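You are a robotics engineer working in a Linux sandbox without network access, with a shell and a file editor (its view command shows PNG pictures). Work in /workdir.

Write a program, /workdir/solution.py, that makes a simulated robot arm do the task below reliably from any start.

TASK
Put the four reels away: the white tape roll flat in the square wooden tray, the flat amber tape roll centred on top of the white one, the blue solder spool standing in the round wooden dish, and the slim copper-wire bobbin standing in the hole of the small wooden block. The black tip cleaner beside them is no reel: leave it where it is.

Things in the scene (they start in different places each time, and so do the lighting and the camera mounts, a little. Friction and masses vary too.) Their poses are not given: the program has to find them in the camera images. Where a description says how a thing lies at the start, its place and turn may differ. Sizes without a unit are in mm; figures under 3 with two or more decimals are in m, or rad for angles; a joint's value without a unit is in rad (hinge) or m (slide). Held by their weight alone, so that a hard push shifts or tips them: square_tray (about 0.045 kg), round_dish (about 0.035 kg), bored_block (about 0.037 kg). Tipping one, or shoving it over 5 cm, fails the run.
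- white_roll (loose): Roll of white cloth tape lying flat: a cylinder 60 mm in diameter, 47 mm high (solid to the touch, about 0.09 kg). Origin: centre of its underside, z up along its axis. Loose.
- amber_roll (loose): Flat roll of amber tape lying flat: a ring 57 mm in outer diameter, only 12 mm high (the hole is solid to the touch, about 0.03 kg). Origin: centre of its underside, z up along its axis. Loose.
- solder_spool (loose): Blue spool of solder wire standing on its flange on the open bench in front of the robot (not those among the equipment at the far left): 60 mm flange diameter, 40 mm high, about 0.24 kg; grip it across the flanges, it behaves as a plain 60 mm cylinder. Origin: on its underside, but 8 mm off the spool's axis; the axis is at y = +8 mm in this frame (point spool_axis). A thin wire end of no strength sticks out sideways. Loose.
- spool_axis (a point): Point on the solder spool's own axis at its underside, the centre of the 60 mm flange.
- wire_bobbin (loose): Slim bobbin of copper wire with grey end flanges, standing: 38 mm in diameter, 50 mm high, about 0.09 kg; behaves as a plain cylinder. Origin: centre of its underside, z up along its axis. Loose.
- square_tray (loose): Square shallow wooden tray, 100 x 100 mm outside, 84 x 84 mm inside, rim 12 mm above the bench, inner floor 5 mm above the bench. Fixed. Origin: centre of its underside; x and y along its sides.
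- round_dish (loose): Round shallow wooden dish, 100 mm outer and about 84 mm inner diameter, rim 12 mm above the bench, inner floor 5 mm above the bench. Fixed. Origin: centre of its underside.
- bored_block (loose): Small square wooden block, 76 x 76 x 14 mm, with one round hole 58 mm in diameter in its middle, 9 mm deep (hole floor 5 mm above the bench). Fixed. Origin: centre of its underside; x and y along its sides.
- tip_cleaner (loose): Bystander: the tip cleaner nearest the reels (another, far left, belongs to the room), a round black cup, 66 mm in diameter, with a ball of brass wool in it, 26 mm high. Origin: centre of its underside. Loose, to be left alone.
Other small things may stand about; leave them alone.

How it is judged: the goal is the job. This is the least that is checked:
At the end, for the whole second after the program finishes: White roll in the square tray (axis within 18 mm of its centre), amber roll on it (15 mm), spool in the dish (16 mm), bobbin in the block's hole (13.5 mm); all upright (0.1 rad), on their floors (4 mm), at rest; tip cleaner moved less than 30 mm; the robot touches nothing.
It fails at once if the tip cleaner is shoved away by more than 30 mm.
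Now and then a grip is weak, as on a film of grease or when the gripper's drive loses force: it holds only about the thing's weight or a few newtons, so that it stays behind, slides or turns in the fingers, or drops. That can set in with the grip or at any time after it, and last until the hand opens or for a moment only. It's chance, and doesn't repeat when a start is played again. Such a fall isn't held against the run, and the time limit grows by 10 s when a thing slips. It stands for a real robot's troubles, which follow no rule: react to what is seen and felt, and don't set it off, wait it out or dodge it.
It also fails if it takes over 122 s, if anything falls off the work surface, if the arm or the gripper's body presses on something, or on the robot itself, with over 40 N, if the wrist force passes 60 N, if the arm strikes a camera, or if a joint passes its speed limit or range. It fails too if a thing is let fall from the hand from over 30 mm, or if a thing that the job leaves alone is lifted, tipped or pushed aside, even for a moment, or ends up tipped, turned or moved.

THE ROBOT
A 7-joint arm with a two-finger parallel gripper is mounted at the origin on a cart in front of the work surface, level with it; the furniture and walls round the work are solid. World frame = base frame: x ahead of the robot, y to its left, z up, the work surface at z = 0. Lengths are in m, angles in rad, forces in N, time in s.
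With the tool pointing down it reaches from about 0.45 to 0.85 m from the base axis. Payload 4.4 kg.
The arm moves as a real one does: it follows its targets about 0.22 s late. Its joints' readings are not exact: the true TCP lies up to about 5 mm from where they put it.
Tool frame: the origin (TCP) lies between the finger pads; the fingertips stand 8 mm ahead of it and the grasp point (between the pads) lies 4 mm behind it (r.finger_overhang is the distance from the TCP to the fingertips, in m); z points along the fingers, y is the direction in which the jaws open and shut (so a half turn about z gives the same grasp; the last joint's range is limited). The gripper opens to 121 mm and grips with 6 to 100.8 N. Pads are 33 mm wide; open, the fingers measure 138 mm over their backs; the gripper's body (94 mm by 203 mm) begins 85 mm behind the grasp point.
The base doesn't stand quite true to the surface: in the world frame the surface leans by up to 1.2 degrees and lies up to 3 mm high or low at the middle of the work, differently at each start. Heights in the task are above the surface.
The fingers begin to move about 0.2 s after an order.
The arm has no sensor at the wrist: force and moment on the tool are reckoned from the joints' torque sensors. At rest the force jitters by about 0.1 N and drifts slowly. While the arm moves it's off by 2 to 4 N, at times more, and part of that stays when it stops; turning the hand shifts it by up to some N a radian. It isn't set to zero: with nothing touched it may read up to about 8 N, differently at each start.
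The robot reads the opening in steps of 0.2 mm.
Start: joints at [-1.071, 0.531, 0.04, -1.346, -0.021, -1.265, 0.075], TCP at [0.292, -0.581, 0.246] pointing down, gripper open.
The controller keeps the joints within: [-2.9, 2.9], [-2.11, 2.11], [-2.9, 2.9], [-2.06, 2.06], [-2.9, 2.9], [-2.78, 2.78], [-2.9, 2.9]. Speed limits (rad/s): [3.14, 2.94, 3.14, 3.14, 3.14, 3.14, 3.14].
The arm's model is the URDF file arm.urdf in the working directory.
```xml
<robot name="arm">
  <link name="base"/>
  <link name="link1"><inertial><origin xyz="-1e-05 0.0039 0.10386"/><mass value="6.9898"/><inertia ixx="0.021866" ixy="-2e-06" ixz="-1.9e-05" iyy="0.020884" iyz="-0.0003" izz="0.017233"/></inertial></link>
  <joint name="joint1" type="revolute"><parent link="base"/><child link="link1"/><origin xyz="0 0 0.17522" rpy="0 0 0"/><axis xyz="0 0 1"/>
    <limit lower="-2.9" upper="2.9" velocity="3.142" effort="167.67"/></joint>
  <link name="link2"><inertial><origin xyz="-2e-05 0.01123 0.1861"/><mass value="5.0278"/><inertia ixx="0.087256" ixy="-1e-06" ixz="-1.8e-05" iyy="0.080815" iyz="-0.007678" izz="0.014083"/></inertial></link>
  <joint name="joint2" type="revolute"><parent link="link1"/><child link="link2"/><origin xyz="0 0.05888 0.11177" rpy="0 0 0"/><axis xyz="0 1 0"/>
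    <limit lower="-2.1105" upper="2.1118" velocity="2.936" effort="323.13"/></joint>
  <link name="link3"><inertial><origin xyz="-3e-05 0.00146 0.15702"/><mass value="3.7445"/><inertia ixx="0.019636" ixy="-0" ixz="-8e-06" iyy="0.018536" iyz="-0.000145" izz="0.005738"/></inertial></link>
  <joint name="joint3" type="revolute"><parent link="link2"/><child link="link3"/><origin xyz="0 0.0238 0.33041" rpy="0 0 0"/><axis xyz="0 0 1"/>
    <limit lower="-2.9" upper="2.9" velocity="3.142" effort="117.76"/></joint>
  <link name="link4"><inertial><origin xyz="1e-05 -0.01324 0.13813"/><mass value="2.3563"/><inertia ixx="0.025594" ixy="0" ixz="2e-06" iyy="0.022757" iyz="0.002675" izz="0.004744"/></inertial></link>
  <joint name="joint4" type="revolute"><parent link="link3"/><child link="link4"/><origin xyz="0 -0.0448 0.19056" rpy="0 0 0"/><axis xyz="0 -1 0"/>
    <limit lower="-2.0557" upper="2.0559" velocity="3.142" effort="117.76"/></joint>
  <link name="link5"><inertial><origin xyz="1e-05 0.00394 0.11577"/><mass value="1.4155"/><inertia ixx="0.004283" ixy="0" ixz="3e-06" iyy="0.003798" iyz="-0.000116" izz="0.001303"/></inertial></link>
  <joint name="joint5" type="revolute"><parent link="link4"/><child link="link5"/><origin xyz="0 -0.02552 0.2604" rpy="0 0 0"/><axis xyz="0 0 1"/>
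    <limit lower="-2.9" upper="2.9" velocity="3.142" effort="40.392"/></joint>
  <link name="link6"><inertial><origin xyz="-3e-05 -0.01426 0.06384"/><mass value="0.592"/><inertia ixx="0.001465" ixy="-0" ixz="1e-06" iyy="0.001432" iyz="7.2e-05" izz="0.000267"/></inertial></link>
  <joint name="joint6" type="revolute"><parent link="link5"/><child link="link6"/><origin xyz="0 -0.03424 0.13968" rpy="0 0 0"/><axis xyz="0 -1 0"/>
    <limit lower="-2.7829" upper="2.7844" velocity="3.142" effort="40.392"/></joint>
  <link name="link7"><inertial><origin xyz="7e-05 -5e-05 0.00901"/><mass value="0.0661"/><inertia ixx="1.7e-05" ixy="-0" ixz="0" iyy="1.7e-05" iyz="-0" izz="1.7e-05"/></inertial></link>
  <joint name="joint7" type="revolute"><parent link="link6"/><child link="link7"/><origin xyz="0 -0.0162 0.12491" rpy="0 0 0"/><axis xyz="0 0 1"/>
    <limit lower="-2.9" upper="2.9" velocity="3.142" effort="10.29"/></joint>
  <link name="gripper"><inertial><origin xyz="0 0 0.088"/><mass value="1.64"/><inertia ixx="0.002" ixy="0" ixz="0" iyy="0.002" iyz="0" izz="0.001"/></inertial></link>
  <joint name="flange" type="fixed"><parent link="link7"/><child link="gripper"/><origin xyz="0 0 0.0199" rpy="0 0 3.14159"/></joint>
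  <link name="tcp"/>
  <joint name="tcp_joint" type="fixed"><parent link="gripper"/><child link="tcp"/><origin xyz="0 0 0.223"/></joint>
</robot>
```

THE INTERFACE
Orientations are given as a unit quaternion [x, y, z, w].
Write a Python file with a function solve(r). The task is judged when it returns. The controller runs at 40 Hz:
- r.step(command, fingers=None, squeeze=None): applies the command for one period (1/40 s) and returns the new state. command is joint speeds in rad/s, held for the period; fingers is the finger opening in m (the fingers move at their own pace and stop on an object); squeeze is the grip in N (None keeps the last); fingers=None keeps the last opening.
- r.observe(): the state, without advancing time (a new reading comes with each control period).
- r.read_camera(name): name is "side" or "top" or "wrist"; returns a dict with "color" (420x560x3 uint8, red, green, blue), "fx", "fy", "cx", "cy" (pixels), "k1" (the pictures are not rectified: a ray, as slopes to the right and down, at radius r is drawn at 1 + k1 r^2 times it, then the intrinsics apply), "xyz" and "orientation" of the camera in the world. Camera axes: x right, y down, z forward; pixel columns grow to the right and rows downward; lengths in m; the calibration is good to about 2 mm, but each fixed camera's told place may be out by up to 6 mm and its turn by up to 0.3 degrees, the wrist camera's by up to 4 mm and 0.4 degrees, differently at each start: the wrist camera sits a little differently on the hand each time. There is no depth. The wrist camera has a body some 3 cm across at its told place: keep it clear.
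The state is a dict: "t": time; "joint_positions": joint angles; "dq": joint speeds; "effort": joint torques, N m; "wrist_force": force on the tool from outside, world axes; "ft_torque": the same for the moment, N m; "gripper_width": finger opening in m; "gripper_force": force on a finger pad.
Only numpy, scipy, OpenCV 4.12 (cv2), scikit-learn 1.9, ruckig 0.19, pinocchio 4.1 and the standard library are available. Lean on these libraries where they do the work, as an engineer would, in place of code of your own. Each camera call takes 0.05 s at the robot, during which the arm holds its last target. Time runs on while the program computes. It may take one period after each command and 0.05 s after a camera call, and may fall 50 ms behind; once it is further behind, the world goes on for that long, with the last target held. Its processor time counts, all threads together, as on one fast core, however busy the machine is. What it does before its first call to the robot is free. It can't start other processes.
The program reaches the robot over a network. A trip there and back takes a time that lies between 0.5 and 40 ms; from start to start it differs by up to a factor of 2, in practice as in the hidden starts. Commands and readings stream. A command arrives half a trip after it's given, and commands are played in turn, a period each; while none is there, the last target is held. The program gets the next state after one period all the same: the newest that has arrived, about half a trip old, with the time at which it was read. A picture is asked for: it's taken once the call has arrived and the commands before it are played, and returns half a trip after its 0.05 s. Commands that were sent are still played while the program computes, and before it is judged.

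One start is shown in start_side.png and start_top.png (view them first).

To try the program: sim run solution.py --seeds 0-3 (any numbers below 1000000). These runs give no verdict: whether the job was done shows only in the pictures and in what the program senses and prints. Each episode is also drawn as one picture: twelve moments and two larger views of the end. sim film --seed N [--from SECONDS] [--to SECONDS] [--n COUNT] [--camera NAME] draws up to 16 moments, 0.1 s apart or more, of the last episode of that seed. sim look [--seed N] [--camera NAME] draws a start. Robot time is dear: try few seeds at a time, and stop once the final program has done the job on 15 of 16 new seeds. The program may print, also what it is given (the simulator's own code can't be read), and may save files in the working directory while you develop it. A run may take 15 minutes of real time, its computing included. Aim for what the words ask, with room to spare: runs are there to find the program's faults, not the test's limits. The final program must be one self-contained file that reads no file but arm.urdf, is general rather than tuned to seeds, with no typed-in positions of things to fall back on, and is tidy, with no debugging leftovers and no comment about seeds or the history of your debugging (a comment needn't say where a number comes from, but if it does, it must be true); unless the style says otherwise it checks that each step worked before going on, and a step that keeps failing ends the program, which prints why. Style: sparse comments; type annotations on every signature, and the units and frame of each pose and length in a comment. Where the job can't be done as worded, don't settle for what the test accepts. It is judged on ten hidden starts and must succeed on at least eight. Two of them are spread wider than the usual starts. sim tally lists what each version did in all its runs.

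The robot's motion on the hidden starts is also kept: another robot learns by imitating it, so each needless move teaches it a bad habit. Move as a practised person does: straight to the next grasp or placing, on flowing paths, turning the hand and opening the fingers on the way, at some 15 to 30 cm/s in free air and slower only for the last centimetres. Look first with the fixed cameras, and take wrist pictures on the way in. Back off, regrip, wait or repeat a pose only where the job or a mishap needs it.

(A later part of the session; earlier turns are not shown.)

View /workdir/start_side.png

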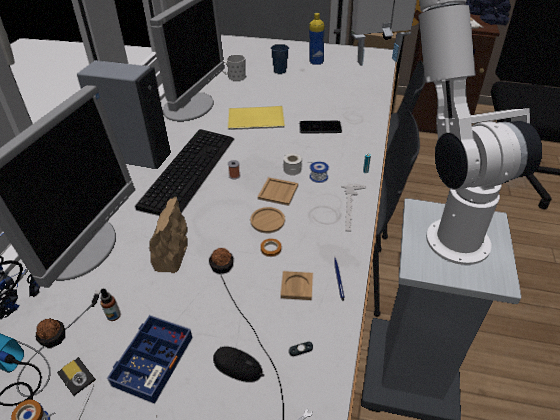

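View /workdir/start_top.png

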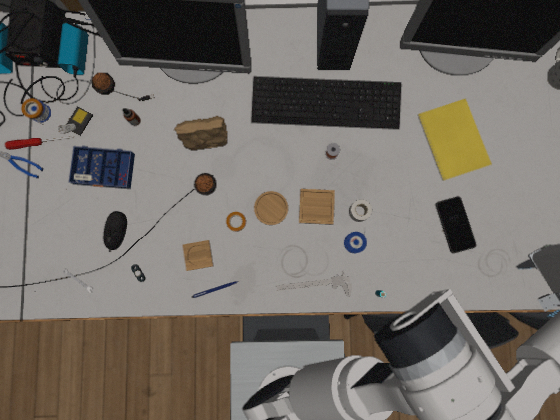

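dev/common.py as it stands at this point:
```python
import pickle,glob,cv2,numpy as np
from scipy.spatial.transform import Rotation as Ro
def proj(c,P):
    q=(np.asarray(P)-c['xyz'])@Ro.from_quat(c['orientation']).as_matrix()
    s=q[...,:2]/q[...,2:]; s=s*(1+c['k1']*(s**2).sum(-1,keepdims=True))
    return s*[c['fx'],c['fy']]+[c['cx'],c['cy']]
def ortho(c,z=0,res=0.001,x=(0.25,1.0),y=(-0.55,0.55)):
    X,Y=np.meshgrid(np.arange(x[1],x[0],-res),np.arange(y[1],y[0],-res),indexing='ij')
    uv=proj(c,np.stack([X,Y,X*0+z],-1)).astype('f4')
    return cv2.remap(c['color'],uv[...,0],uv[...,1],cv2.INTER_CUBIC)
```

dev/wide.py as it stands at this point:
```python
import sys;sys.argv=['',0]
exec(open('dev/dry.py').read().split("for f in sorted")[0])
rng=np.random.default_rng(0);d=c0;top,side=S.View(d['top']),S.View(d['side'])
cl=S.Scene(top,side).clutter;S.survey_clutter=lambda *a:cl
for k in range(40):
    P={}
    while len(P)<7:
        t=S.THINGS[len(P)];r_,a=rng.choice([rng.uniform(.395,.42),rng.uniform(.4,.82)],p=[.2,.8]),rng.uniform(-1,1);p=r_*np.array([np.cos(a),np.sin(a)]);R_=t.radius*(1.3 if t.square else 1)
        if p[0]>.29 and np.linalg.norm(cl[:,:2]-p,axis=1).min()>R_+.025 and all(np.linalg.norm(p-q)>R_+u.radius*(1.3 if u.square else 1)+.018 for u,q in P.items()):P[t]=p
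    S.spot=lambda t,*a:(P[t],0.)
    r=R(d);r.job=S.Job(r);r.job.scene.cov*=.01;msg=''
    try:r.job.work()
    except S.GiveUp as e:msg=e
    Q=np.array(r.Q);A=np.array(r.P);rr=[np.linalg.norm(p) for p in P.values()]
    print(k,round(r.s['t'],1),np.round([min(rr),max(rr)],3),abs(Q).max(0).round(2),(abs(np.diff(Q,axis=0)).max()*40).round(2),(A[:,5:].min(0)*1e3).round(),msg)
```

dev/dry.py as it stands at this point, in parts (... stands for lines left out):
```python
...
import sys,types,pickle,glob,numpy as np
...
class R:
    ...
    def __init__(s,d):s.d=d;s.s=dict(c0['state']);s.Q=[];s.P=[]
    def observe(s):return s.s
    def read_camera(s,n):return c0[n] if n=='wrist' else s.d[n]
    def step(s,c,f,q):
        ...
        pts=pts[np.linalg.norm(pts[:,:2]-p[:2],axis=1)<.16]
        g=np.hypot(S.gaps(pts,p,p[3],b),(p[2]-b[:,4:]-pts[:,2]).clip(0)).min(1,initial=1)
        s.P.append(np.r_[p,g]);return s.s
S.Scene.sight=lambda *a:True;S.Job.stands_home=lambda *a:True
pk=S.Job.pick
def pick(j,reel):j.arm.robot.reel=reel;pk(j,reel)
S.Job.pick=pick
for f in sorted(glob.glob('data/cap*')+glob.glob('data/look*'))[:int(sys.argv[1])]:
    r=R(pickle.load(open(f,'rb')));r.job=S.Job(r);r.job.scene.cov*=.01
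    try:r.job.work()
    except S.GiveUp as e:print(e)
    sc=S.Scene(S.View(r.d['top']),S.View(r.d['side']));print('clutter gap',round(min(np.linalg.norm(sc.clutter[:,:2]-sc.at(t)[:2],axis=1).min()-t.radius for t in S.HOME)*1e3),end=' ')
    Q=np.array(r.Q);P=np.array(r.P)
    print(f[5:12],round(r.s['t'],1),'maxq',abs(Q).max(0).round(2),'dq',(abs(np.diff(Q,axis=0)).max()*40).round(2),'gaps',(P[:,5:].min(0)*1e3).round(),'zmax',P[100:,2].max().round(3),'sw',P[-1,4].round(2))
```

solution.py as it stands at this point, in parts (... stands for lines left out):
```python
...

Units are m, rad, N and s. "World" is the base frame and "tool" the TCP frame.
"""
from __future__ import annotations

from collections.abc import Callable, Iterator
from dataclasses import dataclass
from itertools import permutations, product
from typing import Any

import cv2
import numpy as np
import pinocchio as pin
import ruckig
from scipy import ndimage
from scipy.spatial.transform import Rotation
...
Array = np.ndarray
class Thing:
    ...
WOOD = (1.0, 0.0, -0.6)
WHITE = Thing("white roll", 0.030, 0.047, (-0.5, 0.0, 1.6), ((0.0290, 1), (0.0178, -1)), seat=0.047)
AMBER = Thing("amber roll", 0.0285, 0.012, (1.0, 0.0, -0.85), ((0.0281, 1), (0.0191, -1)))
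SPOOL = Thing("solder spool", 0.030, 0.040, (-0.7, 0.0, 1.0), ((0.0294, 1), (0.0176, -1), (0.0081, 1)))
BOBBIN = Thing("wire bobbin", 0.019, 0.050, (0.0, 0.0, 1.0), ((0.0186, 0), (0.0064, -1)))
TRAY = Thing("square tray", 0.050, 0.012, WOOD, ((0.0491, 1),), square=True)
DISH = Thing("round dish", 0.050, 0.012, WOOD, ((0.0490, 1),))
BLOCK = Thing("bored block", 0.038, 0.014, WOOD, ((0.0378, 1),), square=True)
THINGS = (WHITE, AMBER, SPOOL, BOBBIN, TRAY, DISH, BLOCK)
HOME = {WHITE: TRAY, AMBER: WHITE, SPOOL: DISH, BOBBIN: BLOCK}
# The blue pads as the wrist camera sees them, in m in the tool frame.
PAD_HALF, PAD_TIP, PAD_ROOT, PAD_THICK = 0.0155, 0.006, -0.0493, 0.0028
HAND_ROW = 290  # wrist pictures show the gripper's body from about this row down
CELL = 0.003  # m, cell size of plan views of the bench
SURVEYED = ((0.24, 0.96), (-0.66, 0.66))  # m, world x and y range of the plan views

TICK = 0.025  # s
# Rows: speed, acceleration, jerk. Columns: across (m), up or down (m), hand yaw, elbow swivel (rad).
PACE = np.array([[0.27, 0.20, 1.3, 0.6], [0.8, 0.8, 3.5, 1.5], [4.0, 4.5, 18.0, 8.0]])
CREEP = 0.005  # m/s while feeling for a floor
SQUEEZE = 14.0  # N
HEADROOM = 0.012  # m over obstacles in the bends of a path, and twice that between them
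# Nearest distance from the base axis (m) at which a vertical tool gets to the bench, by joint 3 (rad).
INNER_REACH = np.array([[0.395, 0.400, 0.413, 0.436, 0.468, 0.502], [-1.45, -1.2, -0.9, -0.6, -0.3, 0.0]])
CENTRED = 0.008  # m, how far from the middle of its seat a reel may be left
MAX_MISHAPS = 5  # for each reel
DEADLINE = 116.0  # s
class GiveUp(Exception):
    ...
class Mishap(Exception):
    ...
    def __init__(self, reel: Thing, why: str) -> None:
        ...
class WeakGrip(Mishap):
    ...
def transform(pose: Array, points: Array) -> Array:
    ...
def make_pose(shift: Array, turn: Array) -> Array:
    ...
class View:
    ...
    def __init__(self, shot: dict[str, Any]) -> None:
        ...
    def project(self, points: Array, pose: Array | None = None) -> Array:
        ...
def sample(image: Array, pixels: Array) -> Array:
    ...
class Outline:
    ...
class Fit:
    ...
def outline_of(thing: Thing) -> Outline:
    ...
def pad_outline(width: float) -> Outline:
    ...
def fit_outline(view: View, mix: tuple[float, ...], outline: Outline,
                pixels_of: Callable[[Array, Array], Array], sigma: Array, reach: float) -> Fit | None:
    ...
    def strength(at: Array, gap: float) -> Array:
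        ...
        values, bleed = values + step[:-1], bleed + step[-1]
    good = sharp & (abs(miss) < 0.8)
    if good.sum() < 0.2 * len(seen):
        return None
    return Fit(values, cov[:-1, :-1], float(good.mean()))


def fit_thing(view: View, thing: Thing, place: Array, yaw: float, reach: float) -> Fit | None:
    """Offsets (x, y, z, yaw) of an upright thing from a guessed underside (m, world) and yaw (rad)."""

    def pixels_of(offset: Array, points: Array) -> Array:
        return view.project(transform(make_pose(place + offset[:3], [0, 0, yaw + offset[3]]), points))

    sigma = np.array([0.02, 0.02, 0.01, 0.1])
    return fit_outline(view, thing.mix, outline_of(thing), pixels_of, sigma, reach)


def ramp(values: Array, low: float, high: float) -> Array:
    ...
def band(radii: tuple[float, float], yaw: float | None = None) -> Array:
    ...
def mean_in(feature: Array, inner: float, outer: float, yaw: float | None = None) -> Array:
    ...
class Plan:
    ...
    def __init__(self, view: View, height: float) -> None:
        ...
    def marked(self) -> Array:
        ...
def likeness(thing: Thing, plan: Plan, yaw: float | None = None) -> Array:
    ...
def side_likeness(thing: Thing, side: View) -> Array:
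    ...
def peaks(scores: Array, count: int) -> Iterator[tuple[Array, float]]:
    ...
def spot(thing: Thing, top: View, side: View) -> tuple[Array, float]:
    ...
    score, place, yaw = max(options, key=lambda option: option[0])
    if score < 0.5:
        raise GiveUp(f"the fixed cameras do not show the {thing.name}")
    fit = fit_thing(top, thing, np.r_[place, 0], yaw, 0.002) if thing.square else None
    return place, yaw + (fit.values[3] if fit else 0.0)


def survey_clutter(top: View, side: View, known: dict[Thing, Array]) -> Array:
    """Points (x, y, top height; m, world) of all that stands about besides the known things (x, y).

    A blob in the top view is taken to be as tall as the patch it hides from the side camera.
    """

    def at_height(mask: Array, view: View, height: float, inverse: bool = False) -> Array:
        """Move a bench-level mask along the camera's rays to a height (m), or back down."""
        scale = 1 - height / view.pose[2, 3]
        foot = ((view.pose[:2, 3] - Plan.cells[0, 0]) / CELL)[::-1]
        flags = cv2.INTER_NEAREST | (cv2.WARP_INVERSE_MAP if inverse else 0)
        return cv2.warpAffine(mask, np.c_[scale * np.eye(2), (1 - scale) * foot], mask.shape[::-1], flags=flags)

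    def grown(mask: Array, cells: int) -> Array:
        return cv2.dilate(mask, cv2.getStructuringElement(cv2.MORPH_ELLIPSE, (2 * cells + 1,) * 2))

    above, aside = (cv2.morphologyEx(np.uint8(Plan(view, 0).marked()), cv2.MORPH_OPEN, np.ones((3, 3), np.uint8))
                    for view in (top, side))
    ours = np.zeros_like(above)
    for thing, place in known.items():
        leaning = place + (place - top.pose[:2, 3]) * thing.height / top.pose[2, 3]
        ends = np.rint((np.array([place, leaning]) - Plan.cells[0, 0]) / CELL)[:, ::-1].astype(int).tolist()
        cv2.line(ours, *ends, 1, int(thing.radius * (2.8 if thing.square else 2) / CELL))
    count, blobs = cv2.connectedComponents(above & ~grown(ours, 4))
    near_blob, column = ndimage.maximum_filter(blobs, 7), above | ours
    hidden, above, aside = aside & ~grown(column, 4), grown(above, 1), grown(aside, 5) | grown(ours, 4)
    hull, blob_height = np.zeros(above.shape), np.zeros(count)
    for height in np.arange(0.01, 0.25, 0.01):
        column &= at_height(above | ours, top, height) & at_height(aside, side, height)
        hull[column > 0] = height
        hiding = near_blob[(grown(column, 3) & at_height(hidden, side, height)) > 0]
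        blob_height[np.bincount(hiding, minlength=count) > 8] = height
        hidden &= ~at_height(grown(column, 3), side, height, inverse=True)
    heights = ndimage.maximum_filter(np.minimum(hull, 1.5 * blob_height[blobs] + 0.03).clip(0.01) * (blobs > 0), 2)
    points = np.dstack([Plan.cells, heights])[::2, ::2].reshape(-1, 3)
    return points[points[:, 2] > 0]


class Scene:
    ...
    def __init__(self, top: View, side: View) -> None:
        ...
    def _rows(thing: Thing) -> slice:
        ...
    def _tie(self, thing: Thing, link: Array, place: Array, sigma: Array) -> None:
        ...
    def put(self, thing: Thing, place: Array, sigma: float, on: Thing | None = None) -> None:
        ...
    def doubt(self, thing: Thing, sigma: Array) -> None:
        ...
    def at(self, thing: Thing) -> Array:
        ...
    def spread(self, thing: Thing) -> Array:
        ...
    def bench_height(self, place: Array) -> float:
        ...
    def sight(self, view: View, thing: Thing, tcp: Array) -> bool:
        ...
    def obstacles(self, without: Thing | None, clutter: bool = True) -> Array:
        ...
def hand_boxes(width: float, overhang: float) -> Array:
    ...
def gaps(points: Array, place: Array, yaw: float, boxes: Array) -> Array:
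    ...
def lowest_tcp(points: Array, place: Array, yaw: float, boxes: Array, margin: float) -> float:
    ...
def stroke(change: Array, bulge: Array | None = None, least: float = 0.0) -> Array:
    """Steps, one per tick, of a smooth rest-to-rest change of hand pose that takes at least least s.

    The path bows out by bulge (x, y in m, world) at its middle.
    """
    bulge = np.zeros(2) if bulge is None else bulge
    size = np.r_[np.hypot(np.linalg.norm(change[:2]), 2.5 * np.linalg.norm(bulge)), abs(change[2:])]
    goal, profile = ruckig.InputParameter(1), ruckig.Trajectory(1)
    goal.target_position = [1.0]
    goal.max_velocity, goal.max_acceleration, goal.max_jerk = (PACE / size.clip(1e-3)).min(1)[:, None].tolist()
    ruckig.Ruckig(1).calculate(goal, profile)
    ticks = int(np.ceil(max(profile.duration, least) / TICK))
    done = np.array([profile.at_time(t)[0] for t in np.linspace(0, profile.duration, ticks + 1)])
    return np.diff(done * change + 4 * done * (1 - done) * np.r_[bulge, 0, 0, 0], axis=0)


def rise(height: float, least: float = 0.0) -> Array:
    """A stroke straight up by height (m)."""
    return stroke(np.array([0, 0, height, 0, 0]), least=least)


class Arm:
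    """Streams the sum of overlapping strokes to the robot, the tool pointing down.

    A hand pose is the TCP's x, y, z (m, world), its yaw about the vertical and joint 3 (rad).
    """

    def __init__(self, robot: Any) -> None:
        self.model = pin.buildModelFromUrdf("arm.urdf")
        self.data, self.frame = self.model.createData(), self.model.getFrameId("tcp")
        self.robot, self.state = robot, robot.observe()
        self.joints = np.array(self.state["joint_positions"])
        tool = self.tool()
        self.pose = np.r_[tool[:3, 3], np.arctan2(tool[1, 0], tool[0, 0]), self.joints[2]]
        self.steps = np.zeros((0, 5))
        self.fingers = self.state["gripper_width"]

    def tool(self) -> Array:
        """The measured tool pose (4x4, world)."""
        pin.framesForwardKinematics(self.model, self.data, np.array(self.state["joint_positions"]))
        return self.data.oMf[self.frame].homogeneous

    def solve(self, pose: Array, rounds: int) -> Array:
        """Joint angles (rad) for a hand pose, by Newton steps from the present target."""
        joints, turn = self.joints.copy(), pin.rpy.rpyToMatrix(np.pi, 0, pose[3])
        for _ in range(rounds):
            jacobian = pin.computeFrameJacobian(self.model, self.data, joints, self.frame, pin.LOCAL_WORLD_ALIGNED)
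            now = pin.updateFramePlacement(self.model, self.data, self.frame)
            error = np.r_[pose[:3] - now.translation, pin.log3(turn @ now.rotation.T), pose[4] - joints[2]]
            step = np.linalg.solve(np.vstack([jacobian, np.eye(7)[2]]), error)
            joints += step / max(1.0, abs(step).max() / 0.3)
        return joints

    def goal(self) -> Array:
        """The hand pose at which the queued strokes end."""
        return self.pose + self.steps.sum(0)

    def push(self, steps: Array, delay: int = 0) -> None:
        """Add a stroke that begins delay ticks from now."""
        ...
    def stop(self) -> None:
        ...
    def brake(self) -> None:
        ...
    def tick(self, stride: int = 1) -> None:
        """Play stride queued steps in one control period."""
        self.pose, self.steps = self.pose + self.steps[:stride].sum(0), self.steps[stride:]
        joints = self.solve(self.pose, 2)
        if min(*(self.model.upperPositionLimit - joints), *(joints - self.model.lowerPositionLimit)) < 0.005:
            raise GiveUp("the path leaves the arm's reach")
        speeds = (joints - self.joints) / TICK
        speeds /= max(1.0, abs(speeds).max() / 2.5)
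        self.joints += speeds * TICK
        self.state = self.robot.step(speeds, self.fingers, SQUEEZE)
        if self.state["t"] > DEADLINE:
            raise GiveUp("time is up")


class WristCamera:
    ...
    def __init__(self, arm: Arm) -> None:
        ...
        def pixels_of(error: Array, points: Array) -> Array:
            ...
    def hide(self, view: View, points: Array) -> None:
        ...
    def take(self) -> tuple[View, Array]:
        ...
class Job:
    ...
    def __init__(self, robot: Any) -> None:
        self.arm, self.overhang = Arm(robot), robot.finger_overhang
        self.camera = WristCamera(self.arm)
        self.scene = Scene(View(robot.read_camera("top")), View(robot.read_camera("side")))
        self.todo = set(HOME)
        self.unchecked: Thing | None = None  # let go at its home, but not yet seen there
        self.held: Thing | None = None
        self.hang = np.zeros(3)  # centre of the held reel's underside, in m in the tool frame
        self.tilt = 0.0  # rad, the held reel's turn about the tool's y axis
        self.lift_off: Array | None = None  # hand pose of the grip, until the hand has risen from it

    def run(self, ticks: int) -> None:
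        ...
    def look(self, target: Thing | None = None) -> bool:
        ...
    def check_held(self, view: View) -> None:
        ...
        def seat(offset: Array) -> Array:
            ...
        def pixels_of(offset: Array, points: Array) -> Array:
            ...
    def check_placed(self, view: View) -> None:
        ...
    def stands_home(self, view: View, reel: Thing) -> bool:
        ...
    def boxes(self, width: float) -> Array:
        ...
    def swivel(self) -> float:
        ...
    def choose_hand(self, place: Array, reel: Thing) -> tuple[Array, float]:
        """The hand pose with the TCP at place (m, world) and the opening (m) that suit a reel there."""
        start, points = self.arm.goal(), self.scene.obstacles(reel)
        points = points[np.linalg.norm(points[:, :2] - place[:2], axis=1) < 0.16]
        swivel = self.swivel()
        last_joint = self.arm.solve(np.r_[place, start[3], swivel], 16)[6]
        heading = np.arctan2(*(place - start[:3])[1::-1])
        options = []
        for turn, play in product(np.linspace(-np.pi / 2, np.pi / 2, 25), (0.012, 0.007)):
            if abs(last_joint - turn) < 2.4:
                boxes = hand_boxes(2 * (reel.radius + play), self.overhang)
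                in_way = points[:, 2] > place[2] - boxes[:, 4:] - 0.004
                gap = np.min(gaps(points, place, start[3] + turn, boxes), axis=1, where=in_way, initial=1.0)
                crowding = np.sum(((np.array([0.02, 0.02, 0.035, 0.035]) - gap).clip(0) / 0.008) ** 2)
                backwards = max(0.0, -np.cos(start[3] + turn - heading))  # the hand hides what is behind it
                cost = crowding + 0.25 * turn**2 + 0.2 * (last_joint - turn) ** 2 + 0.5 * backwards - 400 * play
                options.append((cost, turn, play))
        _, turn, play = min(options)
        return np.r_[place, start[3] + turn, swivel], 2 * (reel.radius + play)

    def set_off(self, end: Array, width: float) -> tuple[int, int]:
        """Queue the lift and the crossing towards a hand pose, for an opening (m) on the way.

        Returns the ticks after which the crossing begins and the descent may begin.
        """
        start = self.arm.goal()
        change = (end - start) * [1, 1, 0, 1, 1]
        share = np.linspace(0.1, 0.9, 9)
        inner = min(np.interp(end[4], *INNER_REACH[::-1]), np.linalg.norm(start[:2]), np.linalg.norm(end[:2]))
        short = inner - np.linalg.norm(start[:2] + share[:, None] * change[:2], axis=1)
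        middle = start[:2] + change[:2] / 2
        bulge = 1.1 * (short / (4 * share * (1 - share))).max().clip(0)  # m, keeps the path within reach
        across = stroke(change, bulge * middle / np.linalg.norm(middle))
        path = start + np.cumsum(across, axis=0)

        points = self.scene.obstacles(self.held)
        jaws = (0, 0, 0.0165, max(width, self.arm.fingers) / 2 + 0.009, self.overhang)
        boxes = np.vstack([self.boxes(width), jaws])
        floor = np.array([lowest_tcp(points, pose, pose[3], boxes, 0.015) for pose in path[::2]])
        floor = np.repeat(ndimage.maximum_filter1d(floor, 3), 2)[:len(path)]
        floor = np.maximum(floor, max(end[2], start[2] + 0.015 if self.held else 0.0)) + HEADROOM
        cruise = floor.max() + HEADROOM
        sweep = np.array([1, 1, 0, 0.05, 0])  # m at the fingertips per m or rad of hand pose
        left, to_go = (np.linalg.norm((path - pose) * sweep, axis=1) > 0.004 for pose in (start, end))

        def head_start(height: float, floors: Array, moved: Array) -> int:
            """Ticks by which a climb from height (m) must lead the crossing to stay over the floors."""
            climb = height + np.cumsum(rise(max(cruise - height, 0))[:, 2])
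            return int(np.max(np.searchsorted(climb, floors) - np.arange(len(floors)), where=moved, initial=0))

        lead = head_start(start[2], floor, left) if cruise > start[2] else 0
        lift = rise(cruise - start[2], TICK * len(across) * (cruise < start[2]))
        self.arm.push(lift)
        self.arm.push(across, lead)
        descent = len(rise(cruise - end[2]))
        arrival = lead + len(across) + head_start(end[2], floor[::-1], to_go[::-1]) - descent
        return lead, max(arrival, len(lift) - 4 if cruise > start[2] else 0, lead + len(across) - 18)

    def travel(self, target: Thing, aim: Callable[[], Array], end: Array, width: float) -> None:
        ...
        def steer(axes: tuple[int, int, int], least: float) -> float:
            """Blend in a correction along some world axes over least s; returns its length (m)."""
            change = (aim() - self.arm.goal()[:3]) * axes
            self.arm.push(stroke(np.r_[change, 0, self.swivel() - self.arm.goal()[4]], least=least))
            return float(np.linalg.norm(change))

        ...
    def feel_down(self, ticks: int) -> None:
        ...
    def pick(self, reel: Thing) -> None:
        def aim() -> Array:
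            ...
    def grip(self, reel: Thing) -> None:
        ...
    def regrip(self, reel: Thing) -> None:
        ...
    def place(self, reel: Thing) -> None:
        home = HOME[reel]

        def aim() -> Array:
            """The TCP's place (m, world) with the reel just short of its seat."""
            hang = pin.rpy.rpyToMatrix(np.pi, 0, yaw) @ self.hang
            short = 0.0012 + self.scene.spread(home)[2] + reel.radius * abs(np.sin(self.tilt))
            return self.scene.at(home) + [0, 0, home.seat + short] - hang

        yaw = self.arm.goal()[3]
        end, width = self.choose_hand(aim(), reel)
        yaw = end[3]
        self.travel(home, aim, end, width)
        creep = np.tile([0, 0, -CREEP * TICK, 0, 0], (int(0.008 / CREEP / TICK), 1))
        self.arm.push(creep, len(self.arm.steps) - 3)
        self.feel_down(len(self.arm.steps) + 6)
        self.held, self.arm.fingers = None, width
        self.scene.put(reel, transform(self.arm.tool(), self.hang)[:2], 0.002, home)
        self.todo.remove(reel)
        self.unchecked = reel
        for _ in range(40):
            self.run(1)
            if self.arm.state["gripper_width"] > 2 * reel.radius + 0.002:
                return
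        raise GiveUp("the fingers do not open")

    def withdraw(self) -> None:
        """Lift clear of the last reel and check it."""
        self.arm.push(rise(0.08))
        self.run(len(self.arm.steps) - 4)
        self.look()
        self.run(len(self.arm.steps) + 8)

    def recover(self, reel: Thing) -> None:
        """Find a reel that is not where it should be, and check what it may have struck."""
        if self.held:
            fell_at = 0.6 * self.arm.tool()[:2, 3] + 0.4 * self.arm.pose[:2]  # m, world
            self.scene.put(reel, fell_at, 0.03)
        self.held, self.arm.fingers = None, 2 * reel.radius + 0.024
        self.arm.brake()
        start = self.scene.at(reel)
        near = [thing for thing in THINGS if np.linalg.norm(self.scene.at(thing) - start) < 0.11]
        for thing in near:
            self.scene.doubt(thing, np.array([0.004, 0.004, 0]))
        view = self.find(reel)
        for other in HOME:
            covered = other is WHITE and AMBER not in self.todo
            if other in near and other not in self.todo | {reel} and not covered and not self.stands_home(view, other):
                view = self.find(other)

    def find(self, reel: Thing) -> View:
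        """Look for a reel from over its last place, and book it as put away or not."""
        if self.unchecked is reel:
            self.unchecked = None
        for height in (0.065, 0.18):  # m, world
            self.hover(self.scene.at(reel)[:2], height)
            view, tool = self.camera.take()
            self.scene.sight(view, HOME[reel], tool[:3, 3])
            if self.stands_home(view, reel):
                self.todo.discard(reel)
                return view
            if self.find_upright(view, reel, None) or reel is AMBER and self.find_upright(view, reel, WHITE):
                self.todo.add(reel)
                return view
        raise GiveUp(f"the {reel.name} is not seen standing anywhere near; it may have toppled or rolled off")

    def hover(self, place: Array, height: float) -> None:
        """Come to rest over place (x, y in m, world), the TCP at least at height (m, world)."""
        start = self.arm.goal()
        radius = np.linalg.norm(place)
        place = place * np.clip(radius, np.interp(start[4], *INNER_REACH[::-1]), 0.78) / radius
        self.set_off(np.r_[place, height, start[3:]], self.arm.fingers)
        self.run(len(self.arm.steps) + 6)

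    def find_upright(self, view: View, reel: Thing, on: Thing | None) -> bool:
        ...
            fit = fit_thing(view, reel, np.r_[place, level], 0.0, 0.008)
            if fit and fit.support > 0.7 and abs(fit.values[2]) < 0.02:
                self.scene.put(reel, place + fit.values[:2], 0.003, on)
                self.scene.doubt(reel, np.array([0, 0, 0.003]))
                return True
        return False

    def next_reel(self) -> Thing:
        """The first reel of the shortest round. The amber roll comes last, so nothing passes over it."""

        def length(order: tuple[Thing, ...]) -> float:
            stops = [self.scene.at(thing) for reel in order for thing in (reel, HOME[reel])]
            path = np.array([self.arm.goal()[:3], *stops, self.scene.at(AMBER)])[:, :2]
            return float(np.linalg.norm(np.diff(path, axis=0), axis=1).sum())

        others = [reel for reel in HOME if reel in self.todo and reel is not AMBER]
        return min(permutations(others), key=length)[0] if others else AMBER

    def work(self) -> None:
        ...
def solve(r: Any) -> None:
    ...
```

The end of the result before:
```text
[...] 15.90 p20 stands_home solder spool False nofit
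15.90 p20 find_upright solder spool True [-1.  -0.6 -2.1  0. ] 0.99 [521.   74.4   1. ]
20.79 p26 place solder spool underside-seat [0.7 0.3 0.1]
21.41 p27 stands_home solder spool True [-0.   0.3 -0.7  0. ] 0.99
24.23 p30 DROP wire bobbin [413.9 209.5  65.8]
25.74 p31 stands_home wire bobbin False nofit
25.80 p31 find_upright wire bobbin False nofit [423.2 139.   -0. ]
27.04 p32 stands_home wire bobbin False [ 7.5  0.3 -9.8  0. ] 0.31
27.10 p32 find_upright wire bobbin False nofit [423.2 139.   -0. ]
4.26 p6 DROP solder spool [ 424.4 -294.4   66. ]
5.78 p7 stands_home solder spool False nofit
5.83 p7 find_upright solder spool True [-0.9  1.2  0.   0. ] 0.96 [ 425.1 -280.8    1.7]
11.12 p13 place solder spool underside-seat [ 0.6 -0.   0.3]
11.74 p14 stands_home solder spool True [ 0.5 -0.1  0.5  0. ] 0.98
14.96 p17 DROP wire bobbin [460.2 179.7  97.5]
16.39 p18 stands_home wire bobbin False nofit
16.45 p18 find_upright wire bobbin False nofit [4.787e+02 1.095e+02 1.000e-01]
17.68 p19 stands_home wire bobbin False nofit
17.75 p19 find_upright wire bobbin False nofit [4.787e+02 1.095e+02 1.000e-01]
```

```bash
cd /workdir; python3 - <<'E'
import sys;sys.path.insert(0,'dev')
from common import *
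o=[]
for k,ids in(('20282',(31,32,-1)),('54621',(18,19,-1))):
    log,pics=pickle.load(open(f'data/run_{k}.pkl','rb'));o.append(np.hstack([pics[i]['color'] for i in ids]))
cv2.imwrite('m.png',np.vstack(o)[...,::-1])
E
sim film --seed 106 --from 24.3 --to 26.6 --camera side
```

View /workdir/m.png

```text
picture: /workdir/pics/part_1_106.png
```

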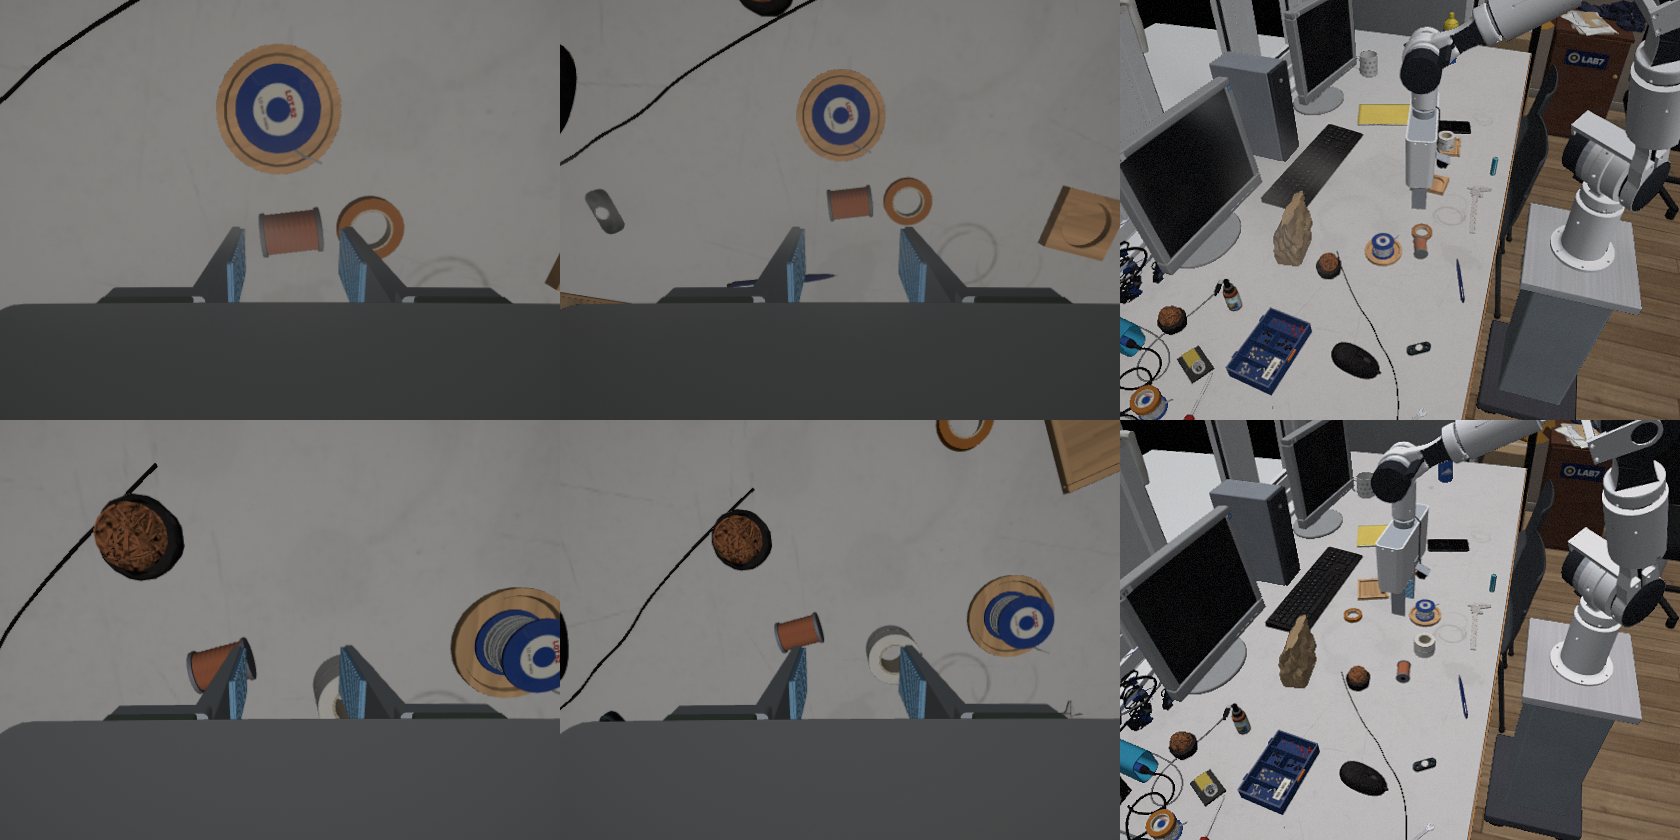

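```bash
cd /workdir; export OPENBLAS_NUM_THREADS=1; cp solution.py dev/before_righting.py; python3 - <<'E'
s=open('solution.py').read()
def rep(a,b,n=1):
    global s
    assert s.count(a)==n,(s.count(a),a)
    s=s.replace(a,b)
def between(a,b,new):
    global s
    i=s.index(a);j=s.index(b,i);s=s[:i]+new+s[j:]
between("# Rows: speed","CREEP =",'''# Rows: speed, acceleration, jerk. Columns: across and up or down (m); yaw, joint 3 and lean (rad).
PACE = np.array([[0.27, 0.20, 1.3, 0.6, 0.6], [0.8, 0.8, 3.5, 1.5, 1.2], [4.0, 4.5, 18.0, 8.0, 6.0]])
''')
rep("CENTRED = ","LEAN = 1.15  # rad, turns a lying bobbin far enough to settle on its end\nCENTRED = ")
rep("np.r_[bulge, 0, 0, 0]","np.pad(bulge, (0, 4))")
rep("stroke(np.array([0, 0, height, 0, 0]), least=least)","stroke(height * UP, least=least)")
rep("CREEP = ","UP = np.eye(6)[2]  # 1 m up, as a change of hand pose\nCREEP = ")
rep("np.tile([0, 0, -CREEP * TICK, 0, 0], (","np.tile(-CREEP * TICK * UP, (")
rep('''to the robot, the tool pointing down.

    A hand pose is the TCP's x, y, z (m, world), its yaw about the vertical and joint 3 (rad).
''','''to the robot.

    A hand pose is the TCP's x, y, z (m, world), then in rad its yaw about the vertical, joint 3,
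    and its lean from pointing down, which raises the tool's x axis.
''')
rep("tool[0, 0]), self.joints[2]]","tool[0, 0]), self.joints[2], 0.0]");rep("np.zeros((0, 5))","np.zeros((0, 6))")
rep('''    def solve(self, pose: Array, rounds: int) -> Array:
        """Joint angles (rad) for a hand pose, by Newton steps from the present target."""
        joints, turn = self.joints.copy(), pin.rpy.rpyToMatrix(np.pi, 0, pose[3])
''','''    def solve(self, pose: Array, joints: Array, rounds: int) -> Array:
        """Joint angles (rad) for a hand pose, by Newton steps from the given ones."""
        joints, turn = joints.copy(), pin.rpy.rpyToMatrix(np.pi, -pose[5], pose[3])
''')
rep('''    def goal(self)''','''    def margin(self, joints: Array) -> float:
        """The least angle (rad) between a joint and its limit."""
        return min(*(self.model.upperPositionLimit - joints), *(joints - self.model.lowerPositionLimit))

    def can_follow(self, *poses: Array) -> bool:
        """Whether the joints stay well in range and calm on straight lines between hand poses."""
        joints = self.solve(poses[0], self.joints, 30)
        for pose in np.concatenate([np.linspace(a, b, 16) for a, b in pairwise(poses)]):
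            before, joints = joints, self.solve(pose, joints, 4)
            if self.margin(joints) < 0.03 or abs(joints - before).max() > 0.25:
                return False
        return True

    def goal(self)''')
rep("import permutations, product","import pairwise, permutations, product")
rep("self.solve(self.pose, 2)","self.solve(self.pose, self.joints, 2)")
rep("if min(*(self.model.upperPositionLimit - joints), *(joints - self.model.lowerPositionLimit)) < 0.005:","if self.margin(joints) < 0.005:")
rep("self.arm.solve(np.r_[place, start[3], swivel], 16)[6]","self.arm.solve(np.r_[place, start[3], swivel, 0], self.arm.joints, 16)[6]")
rep("np.r_[place, start[3] + turn, swivel], 2","np.r_[place, start[3] + turn, swivel, 0], 2")
rep("(end - start) * [1, 1, 0, 1, 1]","(end - start) * (1 - UP)")
rep("np.array([1, 1, 0, 0.05, 0])","np.array([1, 1, 0, 0.05, 0, 0])")
rep("self.swivel() - self.arm.goal()[4]]","self.swivel() - self.arm.goal()[4], 0]")
rep("np.r_[place, height, start[3:]]","np.r_[place, height, start[3:5], 0]")
between("        creep = np.tile","        self.scene.put(reel, transform(self.arm.tool(), self.hang)",'''        self.set_down(reel, width)
''')
between("        for _ in range(40):","    def withdraw",'''
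    def set_down(self, reel: Thing, width: float) -> None:
        """Finish the way down, feel for the floor and open the fingers to width (m)."""
        creep = np.tile(-CREEP * TICK * UP, (int(0.008 / CREEP / TICK), 1))
        self.arm.push(creep, len(self.arm.steps) - 3)
        self.feel_down(len(self.arm.steps) + 6)
        self.held, self.arm.fingers = None, width
        for _ in range(40):
            self.run(1)
            if self.arm.state["gripper_width"] > 2 * reel.radius + 0.002:
                return
        raise GiveUp("the fingers do not open")

''')
rep('''def survey_clutter(''','''def spot_lying_bobbin(view: View, level: float) -> tuple[Array, float] | None:
    """Place under the middle (m, world) and yaw (rad) of the bobbin lying on a bench at level (m)."""
    plan = Plan(view, level + BOBBIN.radius)
    copper = ramp(plan.red, 0.2, 0.35) * ramp(2 * plan.red - plan.warm, 0, 0.1)
    middle, score = next(peaks(mean_in(copper, 0, 0.02) - mean_in(copper, 0.032, 0.04), 1))
    if score < 0.5:
        return None
    # One side of the winding and its arc along one flange, in m about the place under the middle.
    half, radius, run = 0.022, 0.017, np.linspace(-0.85, 0.85, 14)
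    points = np.r_[np.c_[half * run, 0 * run - radius, 0 * run],
                   np.c_[0 * run + half, radius * np.sin(run), radius * np.cos(run)]] + [0, 0, BOBBIN.radius]
    along = np.r_[np.tile([1.0, 0, 0], (14, 1)), np.c_[0 * run, np.cos(run), -np.sin(run)]]
    outline = Outline(np.r_[points, points * [-1, -1, 1]], np.r_[along, along * [-1, -1, 1]], np.ones(56))
    place, options = np.r_[middle, level], []
    for yaw in np.arange(12) * np.pi / 12:
        if fit := fit_placed(view, (1.0, -1.0, 0.0), outline, place, yaw, 0.008):
            options.append((fit.support, place + fit.values[:3], yaw + fit.values[3]))
    support, place, yaw = max(options, key=lambda option: option[0], default=(0.0, place, 0.0))
    return (place, yaw) if support > 0.7 else None


def survey_clutter(''')
between("def fit_thing(","def ramp(",'''def fit_placed(view: View, mix: tuple[float, ...], outline: Outline,
               place: Array, yaw: float, reach: float) -> Fit | None:
    """Offsets (x, y, z, yaw) of an outline from a guessed place (m, world) and yaw (rad)."""

    def pixels_of(offset: Array, points: Array) -> Array:
        return view.project(transform(make_pose(place + offset[:3], [0, 0, yaw + offset[3]]), points))

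    return fit_outline(view, mix, outline, pixels_of, np.array([0.02, 0.02, 0.01, 0.1]), reach)


def fit_thing(view: View, thing: Thing, place: Array, yaw: float, reach: float) -> Fit | None:
    """fit_placed for an upright thing; place (m, world) is the centre of its underside."""
    return fit_placed(view, thing.mix, outline_of(thing), place, yaw, reach)


''')
rep('''                self.todo.add(reel)
                return view
''','''                self.todo.add(reel)
                return view
            level = self.scene.bench_height(self.scene.at(reel)[:2])
            if reel is BOBBIN and (lying := spot_lying_bobbin(view, level)):
                self.todo.add(reel)
                self.pick_lying_bobbin(*lying)
                self.stand_bobbin_up()
                raise Mishap(reel, "had toppled and was set on end")
''')
rep('''    def next_reel(''','''    def pick_lying_bobbin(self, place: Array, yaw: float) -> None:
        """Grip the bobbin lying over place (m, world) along yaw (rad), its top towards the tool's x."""
        self.scene.put(BOBBIN, place[:2], 0.002)
        level = self.scene.at(BOBBIN)[2]
        level += np.clip(place[2] - level - 0.003, 0, 0.01)
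        yaw += np.pi * (np.cos(yaw - self.heading) < 0)  # it most likely fell forwards
        place = place[:2] + 0.006 * np.array([np.cos(yaw), np.sin(yaw)])
        bearing, points = np.arctan2(place[1], place[0]), self.scene.obstacles(BOBBIN)
        for turn, play in product((0, np.pi), (0.014, 0.006)):
            hand_yaw, width = bearing + np.angle(np.exp(1j * (yaw + turn - bearing))), 2 * (BOBBIN.radius + play)
            height = max(level + 0.015, lowest_tcp(points, place, hand_yaw, self.boxes(width), 0.002) + 0.002)
            end = np.r_[place, height, hand_yaw, self.swivel(), 0]
            if height < level + 0.025 and self.arm.can_follow(end + 0.05 * UP, end):
                self.arm.fingers = width
                self.set_off(end, width)
                self.run(len(self.arm.steps) - 6)
                self.arm.push(rise(height - self.arm.goal()[2]))
                self.grip(BOBBIN)
                self.lift_off, self.hang[2] = None, height - level
                return
        raise GiveUp("there is no room to grip the toppled wire bobbin")

    def room_to_lean(self) -> Array:
        """The nearest hand pose, at bench level, where the leaning hand clears everything."""
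        here, points = self.arm.goal(), self.scene.obstacles(BOBBIN)
        options = []
        for radius, bearing, turn in product(np.arange(0.46, 0.66, 0.03), np.arange(-0.9, 0.9, 0.06),
                                             (-2.0, -1.6, -1.3, 1.3, 1.6, 2.0)):
            place = radius * np.array([np.cos(bearing), np.sin(bearing)])
            options.append(np.r_[place, self.scene.bench_height(place), bearing + turn, here[4], 0])
        for pose in sorted(options, key=lambda pose: np.linalg.norm((pose - here)[:4] * [1, 1, 0, 0.05])):
            local = (points - pose[:3]) @ pin.rpy.rpyToMatrix(0, 0, pose[3])
            behind, aside, height = -local[:, 0], abs(local[:, 1]), local[:, 2]
            room = np.where((behind < 0.06) & (aside < 0.06), 0, 0.018 + 0.3 * (behind - 0.12).clip(0, 0.2))
            blocked = (behind > -0.05) & (behind < 0.46) & (aside < 0.125) & (height > room)
            wrist_x = pose[0] - 0.34 * np.cos(pose[3])  # m, world; the wrist has to stay over the surveyed bench
            if not blocked.any() and 0.3 < wrist_x < 0.75:
                lean = LEAN * np.eye(6)[5]
                if self.arm.can_follow(pose + 0.12 * UP, pose + 0.08 * UP + lean, pose + 0.02 * UP + lean):
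                    return pose
        raise GiveUp("there is no room to stand the toppled wire bobbin up")

    def stand_bobbin_up(self) -> None:
        """Lean the hand until the bobbin stands on its rim, and let it settle on its end."""
        spot_pose, lean = self.room_to_lean(), LEAN * np.eye(6)[5]
        self.set_off(spot_pose + 0.06 * UP, self.arm.fingers)
        self.run(len(self.arm.steps) - 4)
        self.arm.push(stroke(spot_pose + 0.08 * UP + lean - self.arm.goal()))
        self.run(len(self.arm.steps) - 8)
        below = (BOBBIN.height / 2 - self.hang[0]) * np.sin(LEAN) + self.hang[2] * np.cos(LEAN)  # m, rim under TCP
        self.arm.push(rise(spot_pose[2] + below + 0.004 - self.arm.goal()[2]))
        self.set_down(BOBBIN, 2 * BOBBIN.radius + 0.024)
        self.scene.put(BOBBIN, spot_pose[:2], 0.01)
        self.arm.push(rise(0.06))
        self.arm.push(stroke(-lean))
        self.run(len(self.arm.steps))

    def next_reel(''')
rep('''        self.lift_off: Array''','''        self.heading = 0.0  # rad, world direction of the latest crossing
        self.lift_off: Array''')
rep("        heading = np.arctan2(","        self.heading = np.arctan2(");rep("start[3] + turn - heading))  # the hand hides what is behind it","start[3] + turn - self.heading))  # the hand hides its back")
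rep('''        self.arm.brake()
        start =''','''        self.arm.brake()
        if self.arm.pose[5] > 0.01:
            self.arm.push(rise(0.05))
            self.arm.push(stroke(-self.arm.goal()[5] * np.eye(6)[5]))
            self.run(len(self.arm.steps))
        start =''')
rep("UP = np.eye(6)[2]  # 1 m up, as a change of hand pose","UP, TIP = np.eye(6)[[2, 5]]  # 1 m up and 1 rad of lean, as changes of hand pose")
rep("np.eye(6)[5]","TIP",3)
rep("it may have toppled or rolled off","it may lie on its side or have rolled off")
open('solution.py','w').write(s)
E
cat > dev/lying.py <<'E'
import sys;sys.argv=['',0]
exec(open('dev/dry.py').read().replace("A=","A=").split("for f in sorted")[0]);sys.path.insert(0,'dev');import cv2,time
np.set_printoptions(precision=3,suppress=True)
o=[]
for f,ids in(('data/run_20282',(31,32,29)),('data/run_54621',(18,19,16)),('old/run_34089',(21,22,19))):
    log,pics=pickle.load(open(f+'.pkl','rb'))
    for i in ids:
        v=S.View(pics[i]);v.clear[290:]=0;t=time.time();L=S.spot_lying_bobbin(v,0.);print(f,i,L,round(time.time()-t,2));im=pics[i]['color'][:320].copy()
        if L:
            d=.025*np.array([np.cos(L[1]),np.sin(L[1]),0]);cv2.line(im,*np.int32(v.project(L[0]+[0,0,.019]+np.array([d,-d]))).tolist(),(0,255,0),1)
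        o.append(im)
cv2.imwrite('m.png',np.vstack([np.hstack(o[i:i+3]) for i in(0,3,6)])[...,::-1])
rng=np.random.default_rng(0)
for f in sorted(glob.glob('data/look*')):
    r=R(pickle.load(open(f,'rb')));j=r.job=S.Job(r);r.reel=S.BOBBIN;j.scene.cov*=.01;msg=''
    j.pick(S.BOBBIN);p=j.scene.at(S.BOBBIN);j.held=None;j.arm.fingers=.062;j.hover(p[:2],.065);t0=r.s['t'];n=len(r.Q);j.heading=rng.uniform(-3,3);t=time.time()
    try:j.pick_lying_bobbin(p,rng.uniform(0,3.14));j.stand_bobbin_up()
    except S.GiveUp as e:msg=e
    Q=np.array(r.Q[n-2:]);print(f[5:12],round(r.s['t']-t0,1),round(time.time()-t,1),abs(Q).max(0).round(2),(abs(np.diff(Q,axis=0)).max()*40).round(2),j.arm.pose[[0,1,3]],msg)
E
awk 'length>120{print FILENAME":"FNR}' solution.py; sed -i 's/P\[:,5:\]/P[:,6:]/' dev/dry.py; python3 dev/dry.py 1; python3 dev/lying.py
```

View /workdir/m.png

```text
clutter gap 52 cap_0_8 20.9 maxq [1.34 1.04 0.61 2.   0.64 1.26 0.49] dq 1.72 gaps [ 8.  8. 40. 75.] zmax 0.143 sw -0.61
data/run_20282 31 None 0.09
data/run_20282 32 (array([ 0.411,  0.133, -0.017]), np.float64(1.8798025395093891)) 0.09
data/run_20282 29 None 0.06
data/run_54621 18 None 0.09
data/run_54621 19 (array([ 0.457,  0.171, -0.022]), np.float64(1.7634341868860197)) 0.09
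data/run_54621 16 None 0.05
old/run_34089 21 (array([ 0.468, -0.012,  0.01 ]), np.float64(2.680926239042151)) 0.1
old/run_34089 22 (array([ 0.436, -0.065, -0.014]), np.float64(2.660750850024265)) 0.09
old/run_34089 19 None 0.05
look_10 11.3 1.0 [0.37 1.31 0.65 1.59 1.36 1.94 2.76] 1.29 [ 0.571 -0.104  1.42 ] 
look_11 3.7 0.6 [0.26 0.64 0.39 2.01 0.44 0.73 2.78] 1.3 [ 0.45  -0.048 -3.09 ] there is no room to stand the toppled wire bobbin up
look_12 5.4 0.6 [0.36 0.58 0.01 2.05 0.01 0.73 2.53] 1.29 [0.447 0.11  1.855] the path leaves the arm's reach
look_13 10.7 0.9 [0.61 1.32 0.71 1.92 0.76 0.91 2.45] 1.32 [ 0.446 -0.267 -1.84 ] 
look_14 11.1 1.0 [0.41 1.01 0.   1.9  1.11 1.34 2.73] 1.19 [0.541 0.098 1.48 ] 
look_15 12.9 1.1 [0.61 1.1  0.24 1.95 0.69 1.27 2.86] 1.29 [ 0.482 -0.088 -1.78 ] 
look_16 12.5 1.1 [0.55 1.31 0.68 1.92 0.69 1.09 2.39] 1.4 [ 0.395 -0.237 -2.14 ] 
look_17 11.4 1.0 [0.6  1.15 0.35 1.91 1.09 1.71 2.82] 1.32 [0.505 0.124 1.84 ] 
look_18 13.9 1.3 [1.36 1.35 0.72 1.83 0.77 1.08 2.33] 1.3 [ 0.468  0.145 -1.3  ] 
look_19 11.5 1.1 [1.27 1.43 0.76 1.81 0.78 1.47 2.3 ] 1.27 [ 0.447  0.2   -1.58 ] 
look_20 2.0 0.4 [1.15 0.71 0.58 1.99 0.66 0.76 0.37] 0.97 [0.351 0.268 0.39 ] there is no room to stand the toppled wire bobbin up
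look_21 11.7 1.0 [1.18 1.14 0.44 1.88 1.35 1.64 2.84] 1.3 [0.413 0.363 2.02 ] 
look_22 5.0 0.6 [0.72 0.58 0.01 2.05 0.01 0.73 1.93] 1.28 [0.459 0.037 1.752] the path leaves the arm's reach
look_23 12.5 1.1 [0.22 1.26 0.34 1.5  0.66 1.36 2.61] 1.34 [ 0.568 -0.296 -2.08 ] 
look_24 12.1 1.1 [0.72 1.33 0.33 1.71 0.96 1.99 2.67] 1.21 [ 0.514 -0.268  1.52 ] 
look_25 11.0 1.0 [0.72 1.14 0.31 1.86 1.07 1.68 2.8 ] 1.28 [ 0.487 -0.183  1.24 ] 
look_26 10.6 1.1 [0.49 1.3  0.65 1.71 0.67 1.01 2.44] 1.14 [ 0.541 -0.282 -1.78 ] 
look_27 11.3 1.0 [0.37 1.26 0.57 1.75 1.27 1.87 2.82] 1.29 [ 0.546 -0.066  1.48 ] 
look_28 10.7 1.1 [0.79 1.29 0.6  1.64 0.68 1.07 2.44] 1.27 [ 0.635 -0.077 -1.42 ] 
look_29 11.3 1.0 [0.8  1.21 0.31 2.   0.85 1.86 2.85] 1.28 [ 0.42  -0.252  1.46 ] 
look_30 13.1 1.3 [0.5  1.25 0.62 1.99 0.7  0.87 2.58] 1.3 [ 0.429 -0.294 -1.9  ] 
look_31 11.7 1.1 [0.5  1.13 0.4  1.99 1.35 1.62 2.77] 1.29 [0.571 0.104 1.48 ] 
look_32 4.1 0.5 [0.32 0.85 0.   2.05 0.   1.02 1.5 ] 1.13 [0.449 0.108 1.824] the path leaves the arm's reach
look_33 0.0 0.0 [0.52 0.93 0.61 1.25 0.53 1.12 2.16] 0.0 [ 0.681  0.123 -2.283] there is no room to grip the toppled wire bobbin
```

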